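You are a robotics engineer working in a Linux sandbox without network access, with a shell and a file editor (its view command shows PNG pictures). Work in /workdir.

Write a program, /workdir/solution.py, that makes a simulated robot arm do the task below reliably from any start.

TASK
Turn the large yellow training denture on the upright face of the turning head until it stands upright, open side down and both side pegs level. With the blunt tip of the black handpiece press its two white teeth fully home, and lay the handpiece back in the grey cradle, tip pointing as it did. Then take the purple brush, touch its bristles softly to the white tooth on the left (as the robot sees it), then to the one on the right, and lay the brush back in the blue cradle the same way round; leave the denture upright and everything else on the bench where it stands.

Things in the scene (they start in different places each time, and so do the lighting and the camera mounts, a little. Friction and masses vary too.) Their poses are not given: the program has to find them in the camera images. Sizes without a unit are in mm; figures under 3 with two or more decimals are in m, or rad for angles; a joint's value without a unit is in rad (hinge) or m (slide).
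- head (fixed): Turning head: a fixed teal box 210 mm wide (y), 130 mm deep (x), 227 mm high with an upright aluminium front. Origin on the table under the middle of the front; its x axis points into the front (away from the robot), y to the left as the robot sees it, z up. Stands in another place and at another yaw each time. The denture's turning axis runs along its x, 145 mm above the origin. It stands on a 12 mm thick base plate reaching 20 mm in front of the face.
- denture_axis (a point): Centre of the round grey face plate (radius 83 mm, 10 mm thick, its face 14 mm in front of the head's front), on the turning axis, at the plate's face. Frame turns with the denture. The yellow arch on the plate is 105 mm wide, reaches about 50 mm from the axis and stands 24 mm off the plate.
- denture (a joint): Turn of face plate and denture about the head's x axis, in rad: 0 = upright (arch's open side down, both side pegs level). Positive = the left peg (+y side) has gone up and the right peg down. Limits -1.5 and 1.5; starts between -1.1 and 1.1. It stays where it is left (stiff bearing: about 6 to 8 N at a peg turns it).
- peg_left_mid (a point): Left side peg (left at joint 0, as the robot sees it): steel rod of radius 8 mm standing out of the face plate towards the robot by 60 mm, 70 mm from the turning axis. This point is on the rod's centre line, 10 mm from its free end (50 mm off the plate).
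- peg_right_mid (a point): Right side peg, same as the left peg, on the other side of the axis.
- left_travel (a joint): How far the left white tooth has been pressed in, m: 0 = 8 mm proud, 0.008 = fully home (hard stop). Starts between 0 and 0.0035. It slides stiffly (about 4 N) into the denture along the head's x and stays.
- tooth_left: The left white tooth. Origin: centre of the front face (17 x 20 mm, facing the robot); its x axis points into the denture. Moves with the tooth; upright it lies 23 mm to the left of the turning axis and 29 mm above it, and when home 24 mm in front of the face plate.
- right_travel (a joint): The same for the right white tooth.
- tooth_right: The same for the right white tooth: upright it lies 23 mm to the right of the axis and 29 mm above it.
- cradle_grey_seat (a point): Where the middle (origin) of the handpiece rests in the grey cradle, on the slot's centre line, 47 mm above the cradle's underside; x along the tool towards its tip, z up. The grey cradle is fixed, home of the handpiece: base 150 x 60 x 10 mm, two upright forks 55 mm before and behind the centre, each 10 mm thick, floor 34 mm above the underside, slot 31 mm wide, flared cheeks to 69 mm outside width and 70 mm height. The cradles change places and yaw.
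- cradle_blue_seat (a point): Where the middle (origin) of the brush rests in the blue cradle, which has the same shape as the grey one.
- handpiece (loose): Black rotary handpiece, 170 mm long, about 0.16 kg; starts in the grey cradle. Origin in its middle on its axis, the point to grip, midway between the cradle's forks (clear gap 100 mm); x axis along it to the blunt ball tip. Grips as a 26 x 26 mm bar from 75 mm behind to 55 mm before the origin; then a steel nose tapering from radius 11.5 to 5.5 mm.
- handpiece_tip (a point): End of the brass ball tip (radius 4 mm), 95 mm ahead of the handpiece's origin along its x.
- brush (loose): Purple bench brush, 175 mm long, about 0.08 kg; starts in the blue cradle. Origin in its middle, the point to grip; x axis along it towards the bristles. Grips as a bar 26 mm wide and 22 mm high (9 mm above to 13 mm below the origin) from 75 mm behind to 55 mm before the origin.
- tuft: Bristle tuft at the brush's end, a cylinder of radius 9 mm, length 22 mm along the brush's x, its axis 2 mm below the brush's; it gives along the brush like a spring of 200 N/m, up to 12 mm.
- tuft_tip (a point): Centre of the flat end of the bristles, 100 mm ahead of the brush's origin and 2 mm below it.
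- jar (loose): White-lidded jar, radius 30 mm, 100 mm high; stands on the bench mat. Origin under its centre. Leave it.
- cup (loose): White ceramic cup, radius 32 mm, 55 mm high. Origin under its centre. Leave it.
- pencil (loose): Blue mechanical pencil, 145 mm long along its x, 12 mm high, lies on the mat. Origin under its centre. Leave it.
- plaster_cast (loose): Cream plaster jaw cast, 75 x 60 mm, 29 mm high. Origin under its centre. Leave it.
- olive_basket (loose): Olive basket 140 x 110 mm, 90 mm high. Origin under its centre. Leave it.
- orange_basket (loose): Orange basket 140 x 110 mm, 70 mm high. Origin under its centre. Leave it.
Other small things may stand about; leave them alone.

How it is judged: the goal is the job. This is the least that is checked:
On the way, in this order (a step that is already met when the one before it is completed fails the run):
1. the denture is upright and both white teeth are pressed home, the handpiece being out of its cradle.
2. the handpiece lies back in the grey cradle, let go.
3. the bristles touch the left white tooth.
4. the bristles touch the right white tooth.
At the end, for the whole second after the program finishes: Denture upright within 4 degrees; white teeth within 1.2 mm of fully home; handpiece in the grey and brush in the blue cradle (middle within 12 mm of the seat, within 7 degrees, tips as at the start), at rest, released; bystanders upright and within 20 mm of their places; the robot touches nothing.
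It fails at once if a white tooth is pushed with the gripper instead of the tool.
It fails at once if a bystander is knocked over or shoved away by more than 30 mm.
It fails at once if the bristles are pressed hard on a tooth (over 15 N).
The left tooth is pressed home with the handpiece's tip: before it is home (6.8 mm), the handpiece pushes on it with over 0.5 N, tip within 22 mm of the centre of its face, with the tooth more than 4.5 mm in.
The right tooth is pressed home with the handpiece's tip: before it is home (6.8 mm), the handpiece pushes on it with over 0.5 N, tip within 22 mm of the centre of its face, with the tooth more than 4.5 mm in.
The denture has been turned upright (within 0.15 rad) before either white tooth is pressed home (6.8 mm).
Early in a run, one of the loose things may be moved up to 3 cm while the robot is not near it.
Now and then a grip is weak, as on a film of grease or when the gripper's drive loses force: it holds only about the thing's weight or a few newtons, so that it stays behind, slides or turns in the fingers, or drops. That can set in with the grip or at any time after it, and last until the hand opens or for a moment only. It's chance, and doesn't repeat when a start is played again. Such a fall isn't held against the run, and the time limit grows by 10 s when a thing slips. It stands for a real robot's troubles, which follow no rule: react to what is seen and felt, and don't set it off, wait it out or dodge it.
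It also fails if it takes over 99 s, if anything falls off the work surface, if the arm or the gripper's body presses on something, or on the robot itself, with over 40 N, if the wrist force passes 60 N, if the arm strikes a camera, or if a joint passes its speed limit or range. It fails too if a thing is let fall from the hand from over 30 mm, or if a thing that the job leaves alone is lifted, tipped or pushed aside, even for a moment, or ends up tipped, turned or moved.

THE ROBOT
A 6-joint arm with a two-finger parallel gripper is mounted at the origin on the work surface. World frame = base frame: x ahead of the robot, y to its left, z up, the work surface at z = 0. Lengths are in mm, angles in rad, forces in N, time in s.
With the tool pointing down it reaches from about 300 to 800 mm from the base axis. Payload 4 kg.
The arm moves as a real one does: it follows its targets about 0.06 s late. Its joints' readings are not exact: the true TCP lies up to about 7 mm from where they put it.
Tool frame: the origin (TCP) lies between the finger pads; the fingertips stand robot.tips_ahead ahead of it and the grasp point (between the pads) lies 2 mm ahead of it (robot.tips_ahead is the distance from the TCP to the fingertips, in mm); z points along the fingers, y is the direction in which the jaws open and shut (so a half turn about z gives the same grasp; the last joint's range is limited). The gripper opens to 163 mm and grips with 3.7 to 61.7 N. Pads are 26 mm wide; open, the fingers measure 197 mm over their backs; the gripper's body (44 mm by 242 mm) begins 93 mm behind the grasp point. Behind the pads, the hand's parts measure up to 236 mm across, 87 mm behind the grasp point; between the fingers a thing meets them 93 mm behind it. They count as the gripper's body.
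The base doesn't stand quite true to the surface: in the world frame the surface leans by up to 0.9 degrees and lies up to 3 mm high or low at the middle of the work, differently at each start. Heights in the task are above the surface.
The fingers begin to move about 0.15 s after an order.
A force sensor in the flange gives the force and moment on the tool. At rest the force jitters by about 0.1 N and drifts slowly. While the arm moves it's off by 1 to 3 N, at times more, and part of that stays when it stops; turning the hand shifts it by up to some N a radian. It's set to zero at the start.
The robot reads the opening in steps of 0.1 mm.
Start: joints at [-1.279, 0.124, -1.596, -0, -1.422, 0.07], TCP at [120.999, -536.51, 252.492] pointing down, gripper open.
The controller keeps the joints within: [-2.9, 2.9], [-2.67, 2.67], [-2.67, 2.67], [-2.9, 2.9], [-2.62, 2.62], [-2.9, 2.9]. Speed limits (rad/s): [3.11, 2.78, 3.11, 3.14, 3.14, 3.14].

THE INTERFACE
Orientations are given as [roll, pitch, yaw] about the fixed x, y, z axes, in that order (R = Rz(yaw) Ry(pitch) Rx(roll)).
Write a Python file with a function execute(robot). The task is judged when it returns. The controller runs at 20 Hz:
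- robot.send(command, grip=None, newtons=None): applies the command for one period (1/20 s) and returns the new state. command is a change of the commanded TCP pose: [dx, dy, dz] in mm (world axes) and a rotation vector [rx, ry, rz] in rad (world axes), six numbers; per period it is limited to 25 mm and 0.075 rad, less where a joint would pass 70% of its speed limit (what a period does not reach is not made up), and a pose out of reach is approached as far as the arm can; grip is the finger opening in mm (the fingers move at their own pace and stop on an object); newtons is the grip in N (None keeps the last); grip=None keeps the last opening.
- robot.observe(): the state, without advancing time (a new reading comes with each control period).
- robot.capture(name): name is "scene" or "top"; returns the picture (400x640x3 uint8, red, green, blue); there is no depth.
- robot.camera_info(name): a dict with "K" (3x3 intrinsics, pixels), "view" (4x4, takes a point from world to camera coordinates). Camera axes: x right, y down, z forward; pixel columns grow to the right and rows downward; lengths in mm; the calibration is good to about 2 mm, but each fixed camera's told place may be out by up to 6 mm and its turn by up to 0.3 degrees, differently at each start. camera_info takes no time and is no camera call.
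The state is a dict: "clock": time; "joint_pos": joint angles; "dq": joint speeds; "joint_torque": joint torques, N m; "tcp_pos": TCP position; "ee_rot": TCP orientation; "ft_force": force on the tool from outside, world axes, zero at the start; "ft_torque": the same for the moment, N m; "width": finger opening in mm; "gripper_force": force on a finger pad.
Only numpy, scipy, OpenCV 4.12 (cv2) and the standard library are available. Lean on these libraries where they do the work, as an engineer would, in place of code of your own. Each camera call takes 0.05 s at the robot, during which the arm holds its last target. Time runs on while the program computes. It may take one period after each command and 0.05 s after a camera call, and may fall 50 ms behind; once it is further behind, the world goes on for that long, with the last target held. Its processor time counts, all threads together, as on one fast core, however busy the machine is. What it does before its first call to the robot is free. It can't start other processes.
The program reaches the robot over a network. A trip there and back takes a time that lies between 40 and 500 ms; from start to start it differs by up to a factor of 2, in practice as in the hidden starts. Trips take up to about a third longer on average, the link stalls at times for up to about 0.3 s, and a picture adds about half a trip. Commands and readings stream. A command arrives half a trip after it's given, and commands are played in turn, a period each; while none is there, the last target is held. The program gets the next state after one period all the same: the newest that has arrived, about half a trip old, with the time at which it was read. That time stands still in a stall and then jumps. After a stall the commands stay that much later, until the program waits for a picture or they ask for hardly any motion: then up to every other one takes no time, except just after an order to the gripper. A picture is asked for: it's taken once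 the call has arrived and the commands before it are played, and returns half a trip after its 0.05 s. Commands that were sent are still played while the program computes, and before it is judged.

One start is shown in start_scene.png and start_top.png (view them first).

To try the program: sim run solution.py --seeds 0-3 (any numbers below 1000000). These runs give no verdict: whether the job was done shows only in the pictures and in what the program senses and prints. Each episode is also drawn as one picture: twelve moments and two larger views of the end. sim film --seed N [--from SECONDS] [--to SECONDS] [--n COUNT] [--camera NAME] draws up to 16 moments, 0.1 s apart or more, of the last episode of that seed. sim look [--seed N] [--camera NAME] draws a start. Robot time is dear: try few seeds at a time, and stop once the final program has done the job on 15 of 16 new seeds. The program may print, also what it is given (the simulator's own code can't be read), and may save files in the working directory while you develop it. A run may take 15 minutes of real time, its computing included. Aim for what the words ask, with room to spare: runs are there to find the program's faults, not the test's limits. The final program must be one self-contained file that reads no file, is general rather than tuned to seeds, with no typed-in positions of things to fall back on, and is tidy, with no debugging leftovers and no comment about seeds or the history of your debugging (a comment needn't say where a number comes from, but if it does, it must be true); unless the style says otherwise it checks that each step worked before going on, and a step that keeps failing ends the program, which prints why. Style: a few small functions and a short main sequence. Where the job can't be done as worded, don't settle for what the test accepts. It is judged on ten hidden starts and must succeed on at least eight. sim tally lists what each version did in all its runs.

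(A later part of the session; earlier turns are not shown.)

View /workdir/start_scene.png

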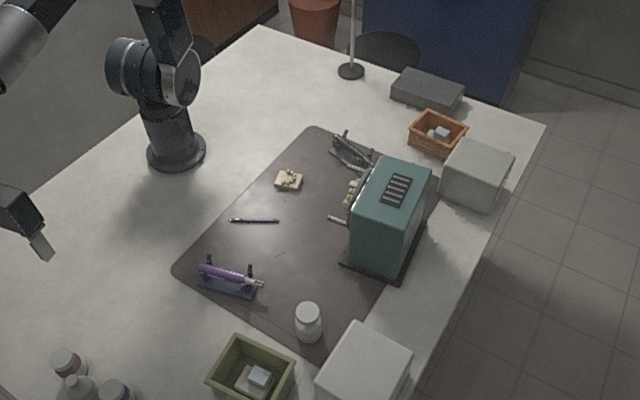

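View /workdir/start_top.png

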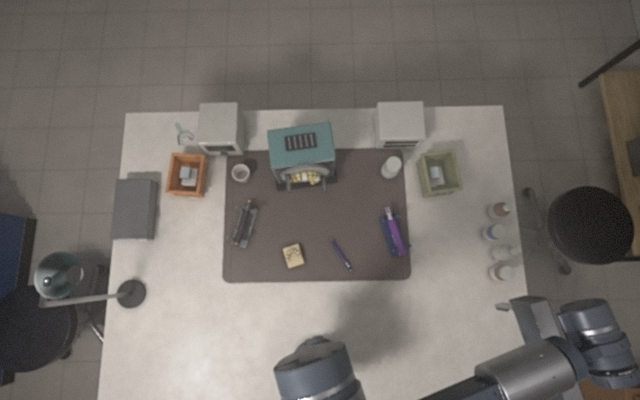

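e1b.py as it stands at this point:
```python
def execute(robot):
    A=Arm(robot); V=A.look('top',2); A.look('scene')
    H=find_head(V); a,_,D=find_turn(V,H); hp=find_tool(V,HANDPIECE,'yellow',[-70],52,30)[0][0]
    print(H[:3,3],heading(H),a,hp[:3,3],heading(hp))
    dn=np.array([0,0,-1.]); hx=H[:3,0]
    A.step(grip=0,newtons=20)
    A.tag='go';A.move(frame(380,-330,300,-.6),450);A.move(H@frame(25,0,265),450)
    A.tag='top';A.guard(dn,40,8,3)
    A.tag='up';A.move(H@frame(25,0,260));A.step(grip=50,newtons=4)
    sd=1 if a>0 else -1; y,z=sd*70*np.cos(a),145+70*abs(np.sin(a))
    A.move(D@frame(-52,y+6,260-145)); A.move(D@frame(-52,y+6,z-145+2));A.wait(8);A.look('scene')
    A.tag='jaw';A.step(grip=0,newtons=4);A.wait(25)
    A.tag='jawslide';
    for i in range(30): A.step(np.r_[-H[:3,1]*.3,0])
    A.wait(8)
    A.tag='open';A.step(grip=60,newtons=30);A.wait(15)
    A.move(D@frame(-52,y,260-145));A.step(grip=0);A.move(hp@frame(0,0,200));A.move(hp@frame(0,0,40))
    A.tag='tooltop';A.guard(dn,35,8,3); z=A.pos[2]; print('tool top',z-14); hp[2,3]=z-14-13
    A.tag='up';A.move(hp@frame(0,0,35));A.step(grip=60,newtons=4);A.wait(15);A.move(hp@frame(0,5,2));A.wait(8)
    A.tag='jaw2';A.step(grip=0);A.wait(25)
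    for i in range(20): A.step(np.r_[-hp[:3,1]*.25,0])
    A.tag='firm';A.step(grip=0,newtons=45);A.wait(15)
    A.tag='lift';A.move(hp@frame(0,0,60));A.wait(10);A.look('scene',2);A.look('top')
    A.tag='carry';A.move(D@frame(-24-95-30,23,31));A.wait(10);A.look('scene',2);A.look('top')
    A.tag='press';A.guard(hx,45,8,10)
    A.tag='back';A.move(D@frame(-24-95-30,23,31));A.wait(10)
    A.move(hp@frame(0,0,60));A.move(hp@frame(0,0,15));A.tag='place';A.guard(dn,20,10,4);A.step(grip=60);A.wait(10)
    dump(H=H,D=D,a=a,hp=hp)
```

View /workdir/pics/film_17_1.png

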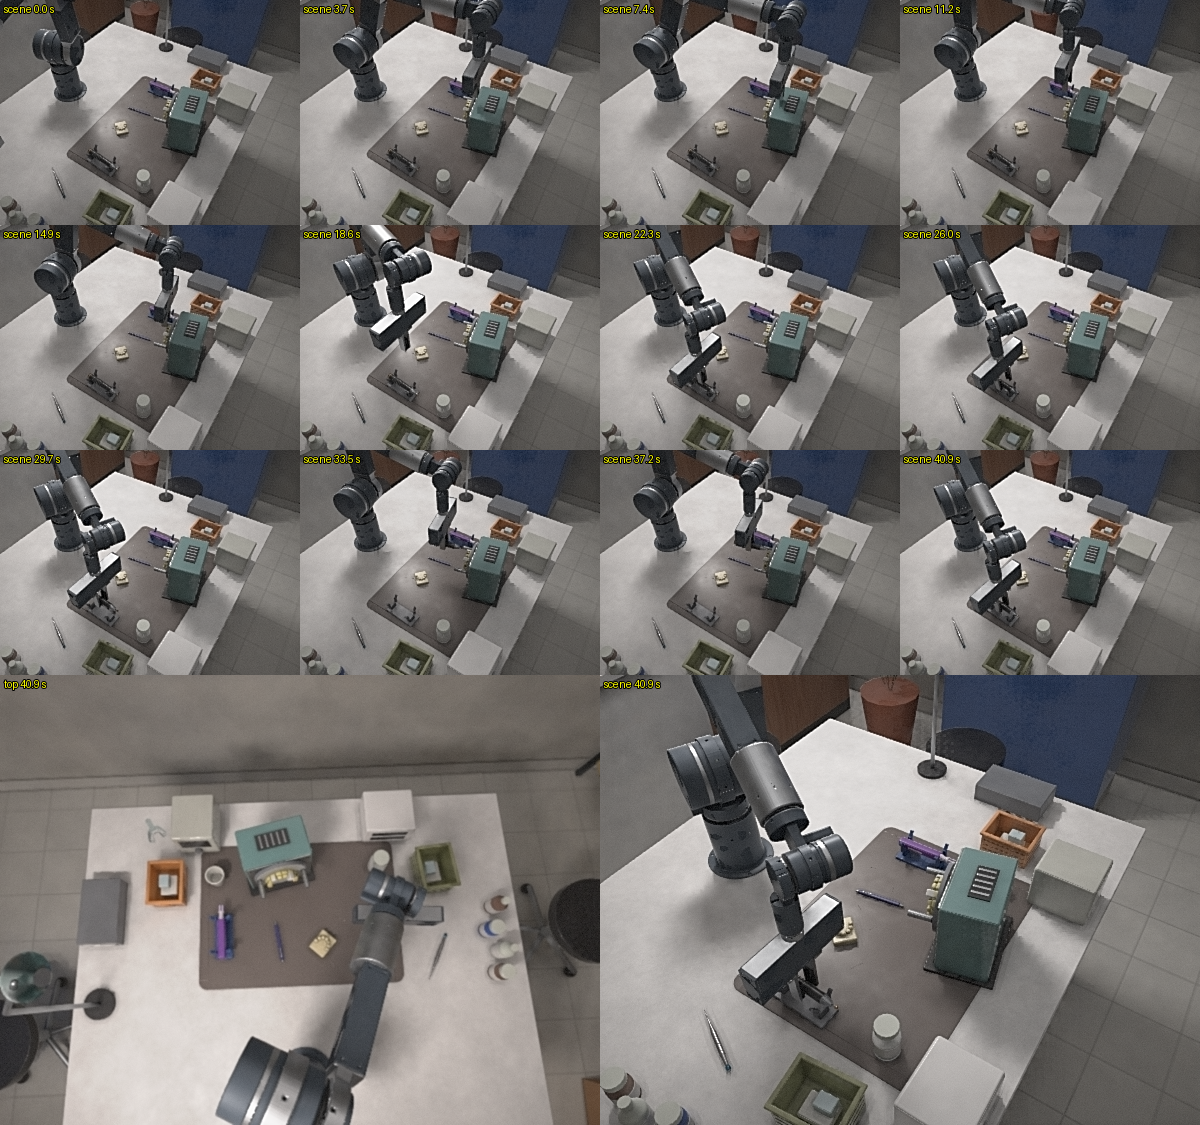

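```bash
cd /workdir; sed -i "s/A.move(hp@frame(0,0,15));A.tag='place';A.guard(dn,20,10,4)/dump(H=H,D=D,a=a,hp=hp);A.move(hp@frame(0,0,8));A.tag='place';A.guard(dn,20,4,3)/" e1b.py; cat vis.py armx.py e1b.py > e1.py; sim run e1.py --seeds 1; cat > /tmp/p.py <<'E'
import pickle,glob,sys,numpy as np
np.set_printoptions(precision=2,suppress=True,linewidth=200)
d=pickle.load(open(sorted(glob.glob('/workdir/logs/*.pkl'))[-1],'rb'))
R=d['H'][:3,:3];o=d['H'][:3,3]
last=None
for t,c,s in d['log']:
    if t in sys.argv[1:]: print(t,'%.2f'%s['clock'],(c[:3]-o)@R,(s['tcp_pos']-o)@R,s['ft_force']@R,s['ft_torque']@R,'%.1f %.1f'%(s['width'],s['gripper_force']))
E
python3 /tmp/p.py top | tail -36;  python3 /tmp/p.py jaw jawslide open
```

```bash
cd /workdir; python3 /tmp/p.py tooltop | tail -18; python3 /tmp/p.py jaw2 firm | awk 'NR%2'; python3 /tmp/p.py lift carry | awk 'NR%3==0';  python3 /tmp/p.py press; python3 /tmp/p.py place | tail -40
```

```text
seed 1: stopped at 40.82 s: the force at the wrist passed 60 N (40.82 s, 0.42 s of it while the program computed)
  peaks (forces smoothed over 0.04 s; joint_speed as a share of its limit): {'wrist_N': 63.28, 'joint_speed': 0.28}
  printed:
    [6.29055502e+02 6.12079508e+01 2.84217094e-14] 0.23166125467136303 0.04999999999999516 [ 467.34932431 -273.66934481   52.        ] -0.06866988199488055
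    tool top 59.14183126971491
seed 1 drawn, picture: /workdir/pics/film_18_1.png
1 run
top 7.82 [ 25.   -0.  235.8] [ 25.02  -0.47 237.74] [3.1  8.05 1.09] [ 0.02 -0.01  0.14] 0.4 0.0
top 7.87 [ 25.   -0.  235.4] [ 25.02  -0.47 237.34] [3.2  8.07 0.63] [ 0.04 -0.02  0.15] 0.4 0.0
top 7.92 [ 25.  -0. 235.] [ 25.02  -0.47 236.95] [2.87 7.89 0.43] [ 0.04 -0.02  0.14] 0.4 0.0
top 7.97 [ 25.   -0.  234.6] [ 25.02  -0.47 236.55] [3.75 7.67 0.56] [ 0.04 -0.01  0.15] 0.4 0.0
top 8.02 [ 25.   -0.  234.2] [ 25.02  -0.48 236.14] [3.38 7.92 0.92] [ 0.04 -0.01  0.14] 0.4 0.0
top 8.07 [ 25.   -0.  233.8] [ 25.02  -0.48 235.74] [3.32 8.39 0.46] [ 0.04 -0.01  0.16] 0.4 0.0
top 8.11 [ 25.   -0.  233.4] [ 25.02  -0.47 235.41] [3.38 7.87 0.49] [ 0.04 -0.02  0.15] 0.4 0.0
top 8.17 [ 25.  -0. 233.] [ 25.02  -0.47 234.94] [3.48 8.06 0.54] [ 0.02 -0.02  0.13] 0.4 0.0
top 8.22 [ 25.   -0.  232.6] [ 25.01  -0.47 234.53] [3.51 8.42 0.06] [ 0.03 -0.01  0.14] 0.4 0.0
top 8.27 [ 25.   -0.  232.2] [ 25.02  -0.47 234.14] [3.07 8.14 0.07] [ 0.04 -0.01  0.15] 0.4 0.0
top 8.32 [ 25.   -0.  231.8] [ 25.02  -0.47 233.74] [2.82 7.94 0.36] [ 0.03 -0.01  0.14] 0.4 0.0
top 8.37 [ 25.   -0.  231.4] [ 25.02  -0.48 233.34] [2.77 7.97 0.89] [ 0.04 -0.01  0.14] 0.4 0.0
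top 8.42 [ 25.  -0. 231.] [ 25.02  -0.47 232.94] [3.18 8.04 0.75] [ 0.04 -0.02  0.15] 0.4 0.0
top 8.47 [ 25.   -0.  230.6] [ 25.02  -0.48 232.55] [3.17 7.96 0.32] [ 0.04 -0.02  0.13] 0.4 0.0
top 8.52 [ 25.   -0.  230.2] [ 25.02  -0.48 232.14] [2.71 8.22 0.7 ] [ 0.03 -0.01  0.15] 0.4 0.0
top 8.57 [ 25.   -0.  229.8] [ 25.03  -0.47 231.75] [2.79 8.16 0.33] [ 0.03 -0.02  0.16] 0.4 0.0
top 8.62 [ 25.   -0.  229.4] [ 25.02  -0.47 231.35] [2.96 8.3  0.33] [ 0.02 -0.01  0.14] 0.4 0.0
top 8.67 [ 25.  -0. 229.] [ 25.02  -0.47 230.94] [2.75 8.45 0.45] [ 0.04 -0.01  0.14] 0.4 0.0
top 8.72 [ 25.   -0.  228.6] [ 25.02  -0.47 230.54] [2.87 8.23 0.18] [ 0.04 -0.02  0.13] 0.4 0.0
top 8.77 [ 25.   -0.  228.2] [ 25.02  -0.47 230.15] [3.36 7.91 0.51] [ 0.03 -0.02  0.16] 0.4 0.0
top 8.82 [ 25.   -0.  227.8] [ 25.02  -0.47 229.74] [2.81 7.9  0.65] [ 0.04 -0.02  0.16] 0.4 0.0
top 8.87 [ 25.   -0.  227.4] [ 25.02  -0.47 229.34] [2.73 8.22 0.76] [ 0.03 -0.02  0.14] 0.4 0.0
top 8.92 [ 25.  -0. 227.] [ 25.01  -0.47 228.93] [2.58 8.48 0.32] [ 0.02 -0.01  0.15] 0.4 0.0
top 8.97 [ 25.   -0.  226.6] [ 25.02  -0.48 228.54] [2.99 8.09 0.43] [ 0.03 -0.02  0.15] 0.4 0.0
top 9.02 [ 25.   -0.  226.2] [ 25.02  -0.47 228.14] [3.07 8.1  0.06] [ 0.04 -0.01  0.15] 0.4 0.0
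top 9.07 [ 25.   -0.  225.8] [ 25.02  -0.47 227.98] [2.26 8.73 7.98] [0.2  0.18 0.14] 0.4 4.0
top 9.12 [ 25.   -0.  225.8] [ 25.04  -0.48 227.99] [1.   8.48 8.38] [0.23 0.52 0.16] 0.4 4.0
top 9.17 [ 25.   -0.  225.8] [ 25.05  -0.48 227.97] [-0.26  8.57 10.66] [0.29 0.71 0.18] 0.4 5.2
top 9.22 [ 25.   -0.  225.8] [ 25.05  -0.48 227.94] [-0.22  8.94 13.79] [0.38 0.86 0.19] 0.4 6.7
top 9.27 [ 25.   -0.  225.8] [ 25.05  -0.47 227.94] [-0.01  9.07 13.79] [0.37 0.84 0.18] 0.4 6.7
top 9.32 [ 25.   -0.  225.8] [ 25.05  -0.48 227.94] [-0.5   9.15 13.61] [0.38 0.85 0.17] 0.4 6.7
top 9.37 [ 25.   -0.  225.8] [ 25.05  -0.48 227.95] [-0.1   8.82 13.91] [0.39 0.85 0.2 ] 0.4 6.7
top 9.42 [ 25.   -0.  225.8] [ 25.05  -0.47 227.94] [-0.31  9.03 13.86] [0.38 0.84 0.18] 0.4 6.7
top 9.47 [ 25.   -0.  225.8] [ 25.05  -0.48 227.95] [-0.15  8.99 13.85] [0.39 0.85 0.18] 0.4 6.7
top 9.52 [ 25.   -0.  225.8] [ 25.05  -0.48 227.95] [-0.34  9.04 13.89] [0.39 0.83 0.18] 0.4 6.7
top 9.57 [ 25.   -0.  225.8] [ 25.05  -0.48 227.94] [-0.29  8.65 13.8 ] [0.37 0.83 0.19] 0.4 6.7
jaw 12.05 [-60.    78.91 150.5 ] [-60.54  78.34 150.71] [ 2.96  7.66 -0.12] [ 0.03 -0.01  0.13] 50.0 0.0
jaw 12.10 [-60.    78.91 150.5 ] [-60.54  78.37 150.7 ] [ 3.18  7.86 -0.39] [ 0.02 -0.    0.13] 50.0 0.0
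jaw 12.15 [-60.    78.91 150.5 ] [-60.53  78.38 150.72] [ 3.    7.86 -0.44] [ 0.02 -0.01  0.15] 50.0 0.0
jaw 12.20 [-60.    78.91 150.5 ] [-60.42  78.4  150.82] [ 3.26  8.03 -0.53] [ 0.04 -0.01  0.13] 50.0 0.0
jaw 12.25 [-60.    78.91 150.5 ] [-60.27  78.41 150.96] [ 3.38  7.98 -0.06] [0.03 0.01 0.14] 49.2 0.0
jaw 12.29 [-60.    78.91 150.5 ] [-60.23  78.01 151.01] [ 3.12  0.1  -3.44] [-1.55  0.07  0.07] 47.3 4.0
jaw 12.35 [-60.    78.91 150.5 ] [-60.23  77.77 151.02] [ 2.62 -0.57 -5.72] [-1.51  0.15  0.06] 46.8 4.0
jaw 12.40 [-60.    78.91 150.5 ] [-60.23  77.77 151.02] [ 2.52 -0.4  -5.54] [-1.51  0.12  0.06] 46.9 4.0
jaw 12.45 [-60.    78.91 150.5 ] [-60.23  77.77 151.03] [ 2.57 -0.3  -5.48] [-1.49  0.15  0.07] 46.9 4.0
jaw 12.50 [-60.    78.91 150.5 ] [-60.24  77.77 151.02] [ 2.7   0.04 -5.86] [-1.51  0.15  0.05] 46.9 4.0
jaw 12.55 [-60.    78.91 150.5 ] [-60.23  77.77 151.02] [ 2.49 -0.11 -5.65] [-1.51  0.16  0.07] 46.9 4.0
jaw 12.60 [-60.    78.91 150.5 ] [-60.24  77.77 151.03] [ 2.44 -0.28 -5.47] [-1.51  0.14  0.07] 46.9 4.0
jaw 12.65 [-60.    78.91 150.5 ] [-60.23  77.77 151.02] [ 2.57  0.06 -5.44] [-1.51  0.13  0.06] 46.9 4.0
jaw 12.69 [-60.    78.91 150.5 ] [-60.23  77.78 151.02] [ 2.46  0.17 -5.25] [-1.52  0.14  0.06] 46.9 4.0
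jaw 12.75 [-60.    78.91 150.5 ] [-60.23  77.77 151.02] [ 2.32 -0.17 -5.77] [-1.52  0.14  0.07] 46.9 4.0
jaw 12.80 [-60.    78.91 150.5 ] [-60.23  77.77 151.03] [ 2.75 -0.07 -5.45] [-1.52  0.13  0.07] 46.9 4.0
jaw 12.85 [-60.    78.91 150.5 ] [-60.24  77.77 151.02] [ 2.8   0.12 -5.35] [-1.51  0.14  0.06] 46.9 4.0
jaw 12.90 [-60.    78.91 150.5 ] [-60.23  77.77 151.03] [ 2.64  0.07 -5.51] [-1.5   0.15  0.07] 46.9 4.0
jaw 12.95 [-60.    78.91 150.5 ] [-60.23  77.77 151.03] [ 2.27  0.13 -5.07] [-1.5   0.14  0.07] 46.9 4.0
jaw 13.00 [-60.    78.91 150.5 ] [-60.24  77.77 151.02] [ 2.53 -0.32 -5.62] [-1.51  0.14  0.06] 46.9 4.0
jaw 13.05 [-60.    78.91 150.5 ] [-60.23  77.77 151.02] [ 2.25 -0.14 -5.45] [-1.52  0.14  0.06] 46.9 4.0
jaw 13.10 [-60.    78.91 150.5 ] [-60.23  77.77 151.03] [ 2.58 -0.4  -5.59] [-1.51  0.13  0.08] 46.9 4.0
jaw 13.15 [-60.    78.91 150.5 ] [-60.23  77.77 151.02] [ 2.24 -0.21 -5.67] [-1.5   0.15  0.06] 46.9 4.0
jaw 13.20 [-60.    78.91 150.5 ] [-60.24  77.76 151.02] [ 2.3  -0.41 -5.54] [-1.52  0.14  0.06] 46.9 4.0
jaw 13.25 [-60.    78.91 150.5 ] [-60.23  77.77 151.03] [ 2.47 -0.15 -5.53] [-1.5   0.14  0.07] 46.9 4.0
jaw 13.30 [-60.    78.91 150.5 ] [-60.24  77.77 151.02] [ 2.3   0.13 -5.36] [-1.49  0.14  0.05] 46.9 4.0
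jawslide 13.35 [-60.    78.61 150.5 ] [-60.24  77.77 151.02] [ 2.71  0.1  -5.46] [-1.51  0.15  0.07] 46.9 4.0
jawslide 13.40 [-60.    78.31 150.5 ] [-60.23  77.77 151.02] [ 2.45 -0.14 -5.45] [-1.5   0.14  0.05] 46.9 4.0
jawslide 13.45 [-60.    78.01 150.5 ] [-60.23  77.77 151.03] [ 2.54 -0.49 -5.71] [-1.52  0.15  0.07] 46.9 4.0
jawslide 13.50 [-60.    77.71 150.5 ] [-60.24  77.77 151.02] [ 2.34 -0.19 -5.56] [-1.5   0.14  0.06] 46.9 4.0
jawslide 13.55 [-60.    77.41 150.5 ] [-60.24  77.77 151.02] [ 2.57 -0.18 -5.77] [-1.51  0.14  0.06] 46.9 4.0
jawslide 13.60 [-60.    77.11 150.5 ] [-60.23  77.77 151.03] [ 2.52 -0.06 -5.41] [-1.51  0.15  0.06] 46.9 4.0
jawslide 13.65 [-60.    76.81 150.5 ] [-60.24  77.77 151.02] [ 2.31 -0.02 -5.33] [-1.5   0.23  0.05] 46.9 4.0
jawslide 13.70 [-60.    76.51 150.5 ] [-60.25  77.77 151.01] [ 1.59 -0.01 -5.43] [-1.51  0.31  0.04] 46.9 4.0
jawslide 13.75 [-60.    76.21 150.5 ] [-60.25  77.77 151.02] [ 1.34 -0.02 -4.87] [-1.53  0.39  0.04] 46.9 4.0
jawslide 13.80 [-60.    75.91 150.5 ] [-60.25  77.67 151.02] [ 1.32  0.1  -4.93] [-1.5   0.42  0.04] 46.7 4.0
jawslide 13.85 [-60.    75.61 150.5 ] [-60.25  77.44 151.02] [ 1.29  0.26 -5.31] [-1.53  0.43  0.02] 46.1 4.0
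jawslide 13.90 [-60.    75.31 150.5 ] [-60.26  77.15 151.02] [ 1.36  0.4  -5.06] [-1.53  0.4   0.05] 45.6 4.0
jawslide 13.95 [-60.    75.01 150.5 ] [-60.26  76.85 151.03] [ 1.23  0.26 -5.1 ] [-1.52  0.38  0.04] 45.0 4.0
jawslide 14.00 [-60.    74.71 150.5 ] [-60.27  76.55 151.02] [ 1.77  0.2  -5.01] [-1.52  0.35  0.04] 44.4 4.0
jawslide 14.05 [-60.    74.41 150.5 ] [-60.27  76.24 151.02] [ 1.95  0.29 -5.07] [-1.53  0.3   0.04] 43.8 4.0
jawslide 14.10 [-60.    74.11 150.5 ] [-60.26  75.95 151.03] [ 1.55  0.68 -4.98] [-1.53  0.3   0.05] 43.2 4.0
jawslide 14.15 [-60.    73.81 150.5 ] [-60.27  75.65 151.03] [ 2.3   0.2  -5.15] [-1.54  0.26  0.06] 42.5 4.0
jawslide 14.20 [-60.    73.51 150.5 ] [-60.27  75.35 151.03] [ 2.52  0.46 -5.04] [-1.53  0.23  0.06] 41.9 4.0
jawslide 14.25 [-60.    73.21 150.5 ] [-60.27  75.05 151.02] [ 2.43  0.39 -4.73] [-1.53  0.22  0.07] 41.4 4.0
jawslide 14.30 [-60.    72.91 150.5 ] [-60.27  74.75 151.04] [ 2.58  0.33 -5.18] [-1.53  0.18  0.07] 40.8 4.0
jawslide 14.34 [-60.    72.61 150.5 ] [-60.28  74.5  151.04] [ 2.37  0.61 -5.01] [-1.54  0.15  0.07] 40.3 4.0
jawslide 14.40 [-60.    72.31 150.5 ] [-60.27  74.15 151.04] [ 2.67  0.5  -5.17] [-1.54  0.09  0.08] 39.6 4.0
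jawslide 14.45 [-60.    72.01 150.5 ] [-60.28  73.85 151.04] [ 2.26  0.62 -5.39] [-1.53  0.07  0.07] 38.9 4.0
jawslide 14.50 [-60.    71.71 150.5 ] [-60.28  73.55 151.04] [ 2.89  0.88 -5.93] [-1.54  0.05  0.08] 38.3 4.0
jawslide 14.54 [-60.    71.41 150.5 ] [-60.28  73.3  151.04] [ 3.33  0.68 -5.32] [-1.52 -0.01  0.08] 37.9 4.0
jawslide 14.60 [-60.    71.11 150.5 ] [-60.28  72.95 151.04] [ 3.68  0.56 -5.68] [-1.54 -0.05  0.1 ] 37.2 4.0
jawslide 14.65 [-60.    70.81 150.5 ] [-60.29  72.65 151.05] [ 3.66  0.14 -5.38] [-1.56 -0.07  0.1 ] 36.6 4.0
jawslide 14.70 [-60.    70.51 150.5 ] [-60.29  72.36 151.04] [ 4.44  0.48 -5.58] [-1.53 -0.13  0.1 ] 35.9 4.0
jawslide 14.75 [-60.    70.21 150.5 ] [-60.29  72.05 151.05] [ 4.33  0.12 -5.72] [-1.53 -0.17  0.09] 35.3 4.0
jawslide 14.80 [-60.    69.91 150.5 ] [-60.3   71.76 151.05] [ 4.31  0.62 -5.82] [-1.52 -0.22  0.11] 34.7 4.0
jawslide 14.85 [-60.    69.91 150.5 ] [-60.29  71.46 151.05] [ 3.74  0.68 -5.09] [-1.54 -0.1   0.1 ] 34.2 4.0
jawslide 14.90 [-60.    69.91 150.5 ] [-60.29  71.16 151.05] [ 4.12  0.77 -5.6 ] [-1.54 -0.15  0.1 ] 33.6 4.0
jawslide 14.95 [-60.    69.91 150.5 ] [-60.29  70.91 151.05] [ 4.23  0.42 -5.53] [-1.55 -0.22  0.11] 33.1 4.0
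jawslide 15.00 [-60.    69.91 150.5 ] [-60.29  70.82 151.05] [ 4.47  0.33 -5.64] [-1.56 -0.24  0.11] 32.9 4.0
jawslide 15.05 [-60.    69.91 150.5 ] [-60.29  70.81 151.05] [ 4.14  0.9  -5.62] [-1.55 -0.23  0.11] 32.9 4.0
jawslide 15.10 [-60.    69.91 150.5 ] [-60.29  70.81 151.05] [ 4.39  0.09 -5.5 ] [-1.55 -0.24  0.08] 32.9 4.0
jawslide 15.15 [-60.    69.91 150.5 ] [-60.29  70.81 151.06] [ 4.24  0.39 -5.89] [-1.54 -0.21  0.1 ] 32.9 4.0
jawslide 15.20 [-60.    69.91 150.5 ] [-60.3   70.81 151.05] [ 4.52  0.33 -5.61] [-1.55 -0.24  0.11] 32.9 4.0
open 15.25 [-60.    69.91 150.5 ] [-60.3   70.81 151.05] [ 4.44  0.7  -5.79] [-1.54 -0.23  0.12] 32.9 4.0
open 15.30 [-60.    69.91 150.5 ] [-60.22  70.09 151.1 ] [ 11.85 -58.78  -8.87] [-13.85  -1.43  -0.02] 30.3 32.5
open 15.35 [-60.    69.91 150.5 ] [-60.15  62.68 151.97] [ -5.28 -29.24  -6.12] [-6.1   1.92 -0.21] 15.7 29.5
open 15.40 [-60.    69.91 150.5 ] [-60.19  62.67 151.95] [  2.08 -25.73  -3.99] [-6.93  0.35 -0.09] 15.6 30.0
open 15.45 [-60.    69.91 150.5 ] [-60.19  62.73 151.94] [  2.19 -23.22  -2.25] [-6.3   0.22 -0.03] 16.0 15.6
open 15.50 [-60.    69.91 150.5 ] [-60.18  65.01 151.8 ] [1.58 2.37 5.52] [-1.28  0.37  0.06] 21.1 3.3
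open 15.55 [-60.    69.91 150.5 ] [-60.03  67.66 151.58] [ 3.01  8.97 -0.09] [ 0.13 -0.01  0.13] 29.3 0.0
open 15.60 [-60.    69.91 150.5 ] [-59.85  68.21 151.64] [ 2.96  7.76 -0.18] [ 0.04 -0.    0.14] 38.5 0.0
open 15.65 [-60.    69.91 150.5 ] [-59.84  68.43 151.64] [ 3.    7.75 -0.45] [0.03 0.   0.14] 48.2 0.0
open 15.70 [-60.    69.91 150.5 ] [-59.86  68.73 151.61] [ 2.78  7.46 -0.51] [ 0.02 -0.01  0.15] 55.7 0.0
open 15.75 [-60.    69.91 150.5 ] [-59.87  68.95 151.59] [ 2.67  8.29 -0.45] [ 0.04 -0.01  0.15] 58.5 0.0
open 15.80 [-60.    69.91 150.5 ] [-59.88  69.08 151.57] [ 3.12  7.98 -0.47] [ 0.04 -0.    0.14] 59.5 0.0
open 15.85 [-60.    69.91 150.5 ] [-59.89  69.17 151.55] [3.06 8.15 0.09] [ 0.04 -0.01  0.14] 59.8 0.0
open 15.90 [-60.    69.91 150.5 ] [-59.9   69.25 151.53] [ 3.    7.99 -0.2 ] [0.03 0.   0.16] 59.9 0.0
open 15.95 [-60.    69.91 150.5 ] [-59.9   69.31 151.53] [ 2.7   7.94 -0.18] [ 0.03 -0.01  0.15] 59.9 0.0
open 16.00 [-60.    69.91 150.5 ] [-59.91  69.36 151.52] [ 2.67  7.83 -0.33] [0.04 0.01 0.14] 59.9 0.0
open 16.05 [-60.    69.95 151.87] [-59.92  69.4  151.51] [ 2.83  8.11 -0.18] [0.03 0.   0.12] 59.9 0.0
open 16.10 [-60.    70.06 155.92] [-59.92  69.43 151.5 ] [2.95 7.92 0.09] [0.04 0.01 0.16] 60.0 0.0
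open 16.15 [-60.    70.24 162.44] [-59.86  69.46 151.56] [ 2.89  8.03 -0.36] [0.04 0.01 0.15] 60.0 0.0
open 16.20 [-60.    70.48 171.11] [-59.57  69.5  152.33] [ 2.57  8.31 -0.95] [ 0.04 -0.04  0.14] 60.0 0.0
open 16.25 [-60.    70.76 181.49] [-60.32  69.55 155.27] [ 2.96  8.43 -2.02] [ 0.03 -0.01  0.15] 60.0 0.0
open 16.30 [-60.    71.08 193.07] [-61.19  69.7  161.27] [ 3.21  8.91 -1.62] [0.03 0.02 0.14] 60.0 0.0
open 16.35 [-60.    71.41 205.25] [-61.15  69.96 170.38] [ 2.28  7.71 -1.33] [0.03 0.01 0.13] 60.0 0.0
open 16.40 [-60.    71.75 217.43] [-60.62  70.29 181.72] [ 3.31  8.4  -0.62] [ 0.03 -0.    0.15] 60.0 0.0
open 16.45 [-60.    72.06 229.  ] [-60.06  70.66 194.41] [ 3.67  8.49 -0.89] [0.04 0.   0.14] 60.0 0.0
open 16.50 [-60.    72.35 239.39] [-59.6   71.03 207.62] [ 2.75  7.84 -0.5 ] [ 0.03 -0.01  0.14] 60.0 0.0
open 16.55 [-60.    72.59 248.06] [-59.17  71.4  220.67] [ 2.72  8.   -0.61] [0.04 0.01 0.15] 60.0 0.0
open 16.60 [-60.    72.76 254.58] [-58.78  71.75 232.91] [ 3.04  8.26 -0.1 ] [ 0.03 -0.    0.14] 60.0 0.0
open 16.65 [-60.    72.87 258.63] [-58.4   72.07 243.78] [3.12 7.88 0.74] [ 0.05 -0.    0.14] 60.0 0.0
open 16.70 [-60.    72.91 260.  ] [-58.04  72.33 252.78] [3.14 8.25 0.62] [0.03 0.   0.14] 60.0 0.0
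open 16.75 [-60.    72.91 260.  ] [-57.8   72.51 259.37] [2.84 8.6  1.51] [ 0.04 -0.    0.15] 60.0 0.0
open 16.80 [-60.23  72.43 259.99] [-57.77  72.61 263.04] [3.11 8.01 1.07] [ 0.05 -0.01  0.14] 60.0 0.0
open 16.85 [-60.93  70.99 259.96] [-58.05  72.61 263.81] [3.11 8.21 0.16] [0.04 0.   0.14] 60.0 0.0
open 16.90 [-62.08  68.59 259.9 ] [-58.21  72.61 263.79] [3.53 8.21 0.14] [ 0.03 -0.01  0.14] 60.0 0.0
open 16.95 [-63.69  65.24 259.83] [-58.48  72.6  263.43] [2.93 7.99 0.61] [ 0.06 -0.01  0.14] 59.7 0.0
open 17.00 [-65.75  60.98 259.74] [-59.41  72.17 262.33] [3.49 8.86 0.6 ] [ 0.09 -0.02  0.14] 54.6 0.0
open 17.05 [-68.24  55.81 259.62] [-61.08  70.31 260.96] [3.8  8.88 0.11] [ 0.09 -0.04  0.16] 46.3 0.0
open 17.10 [-71.15  49.77 259.49] [-63.37  66.87 259.86] [ 3.53  9.36 -0.39] [ 0.08 -0.04  0.15] 37.1 0.0
open 17.15 [-74.46  42.89 259.34] [-66.11  62.11 259.31] [ 4.44  9.4  -0.38] [ 0.06 -0.03  0.15] 27.4 0.0
open 17.20 [-78.17  35.2  259.17] [-69.18  56.29 259.27] [ 3.56  8.98 -1.07] [ 0.07 -0.03  0.16] 17.6 0.0
open 17.25 [-82.24  26.75 258.98] [-72.47  49.59 259.52] [ 3.28  8.39 -0.71] [ 0.07 -0.01  0.15] 7.9 0.0
open 17.30 [-86.66  17.58 258.78] [-75.68  42.13 259.85] [ 3.67  8.09 -0.56] [ 0.06 -0.01  0.13] 2.8 0.0
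open 17.35 [-91.4    7.74 258.56] [-79.29  33.95 260.06] [ 3.64  7.93 -1.3 ] [ 0.05 -0.01  0.15] 0.9 0.0
open 17.40 [-96.44  -2.71 258.33] [-83.4   25.12 260.1 ] [ 3.28  7.5  -0.52] [ 0.06 -0.02  0.14] 0.4 0.0
open 17.45 [-101.74  -13.73  258.08] [-87.93  15.74 260.  ] [3.61 8.74 0.99] [ 0.06 -0.02  0.14] 0.4 0.0
open 17.50 [-107.29  -25.25  257.83] [-92.78   5.78 259.79] [ 4.04  8.28 -0.74] [ 0.05 -0.01  0.15] 0.4 0.0
open 17.55 [-113.06  -37.21  257.56] [-97.9   -4.75 259.56] [ 4.2   8.92 -1.11] [ 0.06 -0.01  0.15] 0.4 0.0
open 17.60 [-119.    -49.55  257.29] [-103.3   -15.81  259.31] [3.23 8.33 0.5 ] [ 0.05 -0.02  0.15] 0.4 0.0
open 17.65 [-125.1   -62.2   257.01] [-108.93  -27.37  259.08] [ 2.72  7.38 -0.27] [ 0.06 -0.01  0.13] 0.4 0.0
open 17.70 [-131.31  -75.1   256.73] [-114.76  -39.36  258.86] [ 4.57  9.4  -0.7 ] [ 0.05 -0.02  0.15] 0.4 0.0
open 17.75 [-137.61  -88.17  256.44] [-120.77  -51.72  258.64] [3.42 8.38 0.82] [ 0.06 -0.02  0.15] 0.4 0.0
open 17.80 [-143.95 -101.34  256.15] [-126.92  -64.39  258.4 ] [ 3.28  7.76 -0.05] [ 0.04 -0.    0.14] 0.4 0.0
open 17.85 [-150.32 -114.55  255.85] [-133.17  -77.3   258.17] [4.66 7.65 0.13] [0.06 0.01 0.14] 0.4 0.0
open 17.89 [-156.67 -127.73  255.56] [-138.46  -88.2   257.95] [4.73 8.47 0.95] [ 0.05 -0.01  0.14] 0.4 0.0
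open 17.95 [-162.96 -140.8   255.27] [-145.91 -103.56  257.64] [ 3.8  7.8 -0.7] [ 0.04 -0.01  0.14] 0.4 0.0
open 18.00 [-169.18 -153.69  254.99] [-152.31 -116.78  257.37] [3.77 7.53 0.42] [ 0.04 -0.01  0.14] 0.4 0.0
open 18.04 [-175.27 -166.34  254.71] [-157.63 -127.76  257.13] [ 4.1   8.08 -0.27] [0.04 0.   0.12] 0.4 0.0
open 18.10 [-181.22 -178.68  254.44] [-165.01 -143.01  256.82] [ 4.95  6.84 -0.15] [ 0.03 -0.01  0.13] 0.4 0.0
open 18.15 [-186.98 -190.64  254.17] [-171.35 -155.86  256.84] [ 4.2   7.58 -0.14] [ 0.03 -0.02  0.14] 0.4 0.0
open 18.20 [-192.53 -202.16  253.92] [-177.95 -168.26  256.57] [4.59 6.86 0.91] [ 0.02 -0.01  0.13] 0.4 0.0
open 18.24 [-197.84 -213.18  253.67] [-183.56 -178.22  255.92] [4.62 7.7  1.11] [0.03 0.01 0.14] 0.4 0.0
open 18.30 [-202.87 -223.64  253.44] [-190.91 -191.81  255.06] [ 4.24  7.58 -0.15] [0.02 0.01 0.11] 0.4 0.0
open 18.35 [-207.62 -233.48  253.22] [-196.58 -203.17  254.59] [4.35 7.24 0.27] [ 0.02 -0.01  0.13] 0.4 0.0
open 18.40 [-212.03 -242.64  253.02] [-201.81 -214.14  254.31] [ 4.72  5.9  -0.44] [0.03 0.02 0.13] 0.4 0.0
open 18.45 [-216.1  -251.09  252.83] [-206.72 -224.57  254.1 ] [3.19 7.3  0.34] [0.01 0.   0.14] 0.4 0.0
open 18.50 [-219.81 -258.78  252.66] [-211.36 -234.37  253.88] [3.08 7.02 0.93] [ 0.01 -0.02  0.14] 0.4 0.0
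open 18.55 [-223.12 -265.66  252.51] [-215.72 -243.47  253.65] [3.18 6.63 0.78] [ 0.   -0.    0.12] 0.4 0.0
open 18.60 [-226.03 -271.7   252.38] [-219.75 -251.84  253.42] [3.13 6.73 0.09] [ 0.01 -0.01  0.13] 0.4 0.0
open 18.65 [-228.52 -276.87  252.26] [-223.42 -259.43  253.2 ] [ 3.8   6.57 -0.39] [-0.   -0.02  0.14] 0.4 0.0
open 18.70 [-230.58 -281.14  252.17] [-226.57 -266.27  253.04] [3.74 6.1  0.26] [0.03 0.01 0.13] 0.4 0.0
open 18.75 [-232.19 -284.48  252.1 ] [-229.03 -272.38  253.  ] [3.58 6.11 0.87] [0.01 0.01 0.12] 0.4 0.0
open 18.80 [-233.34 -286.88  252.04] [-230.91 -277.66  253.  ] [4.   6.25 0.03] [ 0.   -0.01  0.14] 0.4 0.0
open 18.85 [-234.04 -288.32  252.01] [-232.37 -282.01  252.94] [4.47 6.62 0.55] [ 0.01 -0.01  0.13] 0.4 0.0
open 18.90 [-234.27 -288.8   252.  ] [-233.49 -285.35  252.83] [3.64 5.64 0.67] [-0.   -0.02  0.13] 0.4 0.0
open 18.95 [-234.27 -288.8   250.64] [-234.29 -287.66  252.68] [ 4.12  5.91 -0.42] [-0.01  0.    0.12] 0.4 0.0
open 19.00 [-234.27 -288.8   246.6 ] [-234.72 -288.95  252.55] [ 3.71  6.09 -0.2 ] [0.   0.   0.13] 0.4 0.0
open 19.05 [-234.27 -288.8   240.02] [-234.68 -289.41  252.39] [ 3.68  6.65 -0.36] [0.05 0.02 0.11] 0.4 0.0
open 19.10 [-234.27 -288.8   231.12] [-233.8  -290.13  252.21] [3.82 6.94 0.6 ] [ 0.04 -0.01  0.11] 0.4 0.0
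open 19.15 [-234.27 -288.8   220.21] [-232.48 -291.23  250.32] [3.42 5.64 0.94] [ 0.01 -0.03  0.13] 0.4 0.0
open 19.20 [-234.27 -288.8   207.66] [-231.75 -291.83  244.82] [3.5  5.93 2.13] [ 0.01 -0.03  0.12] 0.4 0.0
open 19.25 [-234.27 -288.8   193.89] [-231.84 -291.75  235.61] [4.76 5.74 2.12] [ 0.03 -0.01  0.13] 0.4 0.0
open 19.30 [-234.27 -288.8   179.38] [-232.29 -291.38  223.78] [3.45 6.06 0.14] [ 0.03 -0.    0.12] 0.4 0.0
open 19.35 [-234.27 -288.8   164.62] [-232.73 -291.02  210.3 ] [3.57 6.53 0.15] [ 0.03 -0.02  0.13] 0.4 0.0
open 19.40 [-234.27 -288.8   150.11] [-233.06 -290.74  195.82] [4.09 5.02 0.31] [ 0.02 -0.01  0.12] 0.4 0.0
open 19.45 [-234.27 -288.8   136.34] [-233.31 -290.53  180.8 ] [3.64 5.41 0.95] [ 0.02 -0.01  0.12] 0.4 0.0
open 19.50 [-234.27 -288.8   123.79] [-233.54 -290.34  165.6 ] [3.69 7.03 0.76] [0.03 0.01 0.12] 0.4 0.0
open 19.55 [-234.27 -288.8   112.88] [-233.79 -290.14  150.69] [ 3.84  6.2  -0.39] [ 0.02 -0.01  0.14] 0.4 0.0
open 19.60 [-234.27 -288.8   103.98] [-234.05 -289.92  136.51] [3.27 6.13 0.7 ] [ 0.03 -0.01  0.12] 0.4 0.0
open 19.65 [-234.27 -288.8    97.4 ] [-234.34 -289.68  123.53] [2.74 6.25 0.05] [ 0.05 -0.    0.12] 0.4 0.0
open 19.70 [-234.27 -288.8    93.36] [-234.64 -289.44  112.21] [ 2.57  5.53 -0.  ] [0.03 0.   0.12] 0.4 0.0
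open 19.75 [-234.27 -288.8    92.  ] [-234.91 -289.22  102.96] [ 3.17  5.38 -0.65] [ 0.04 -0.01  0.12] 0.4 0.0
```

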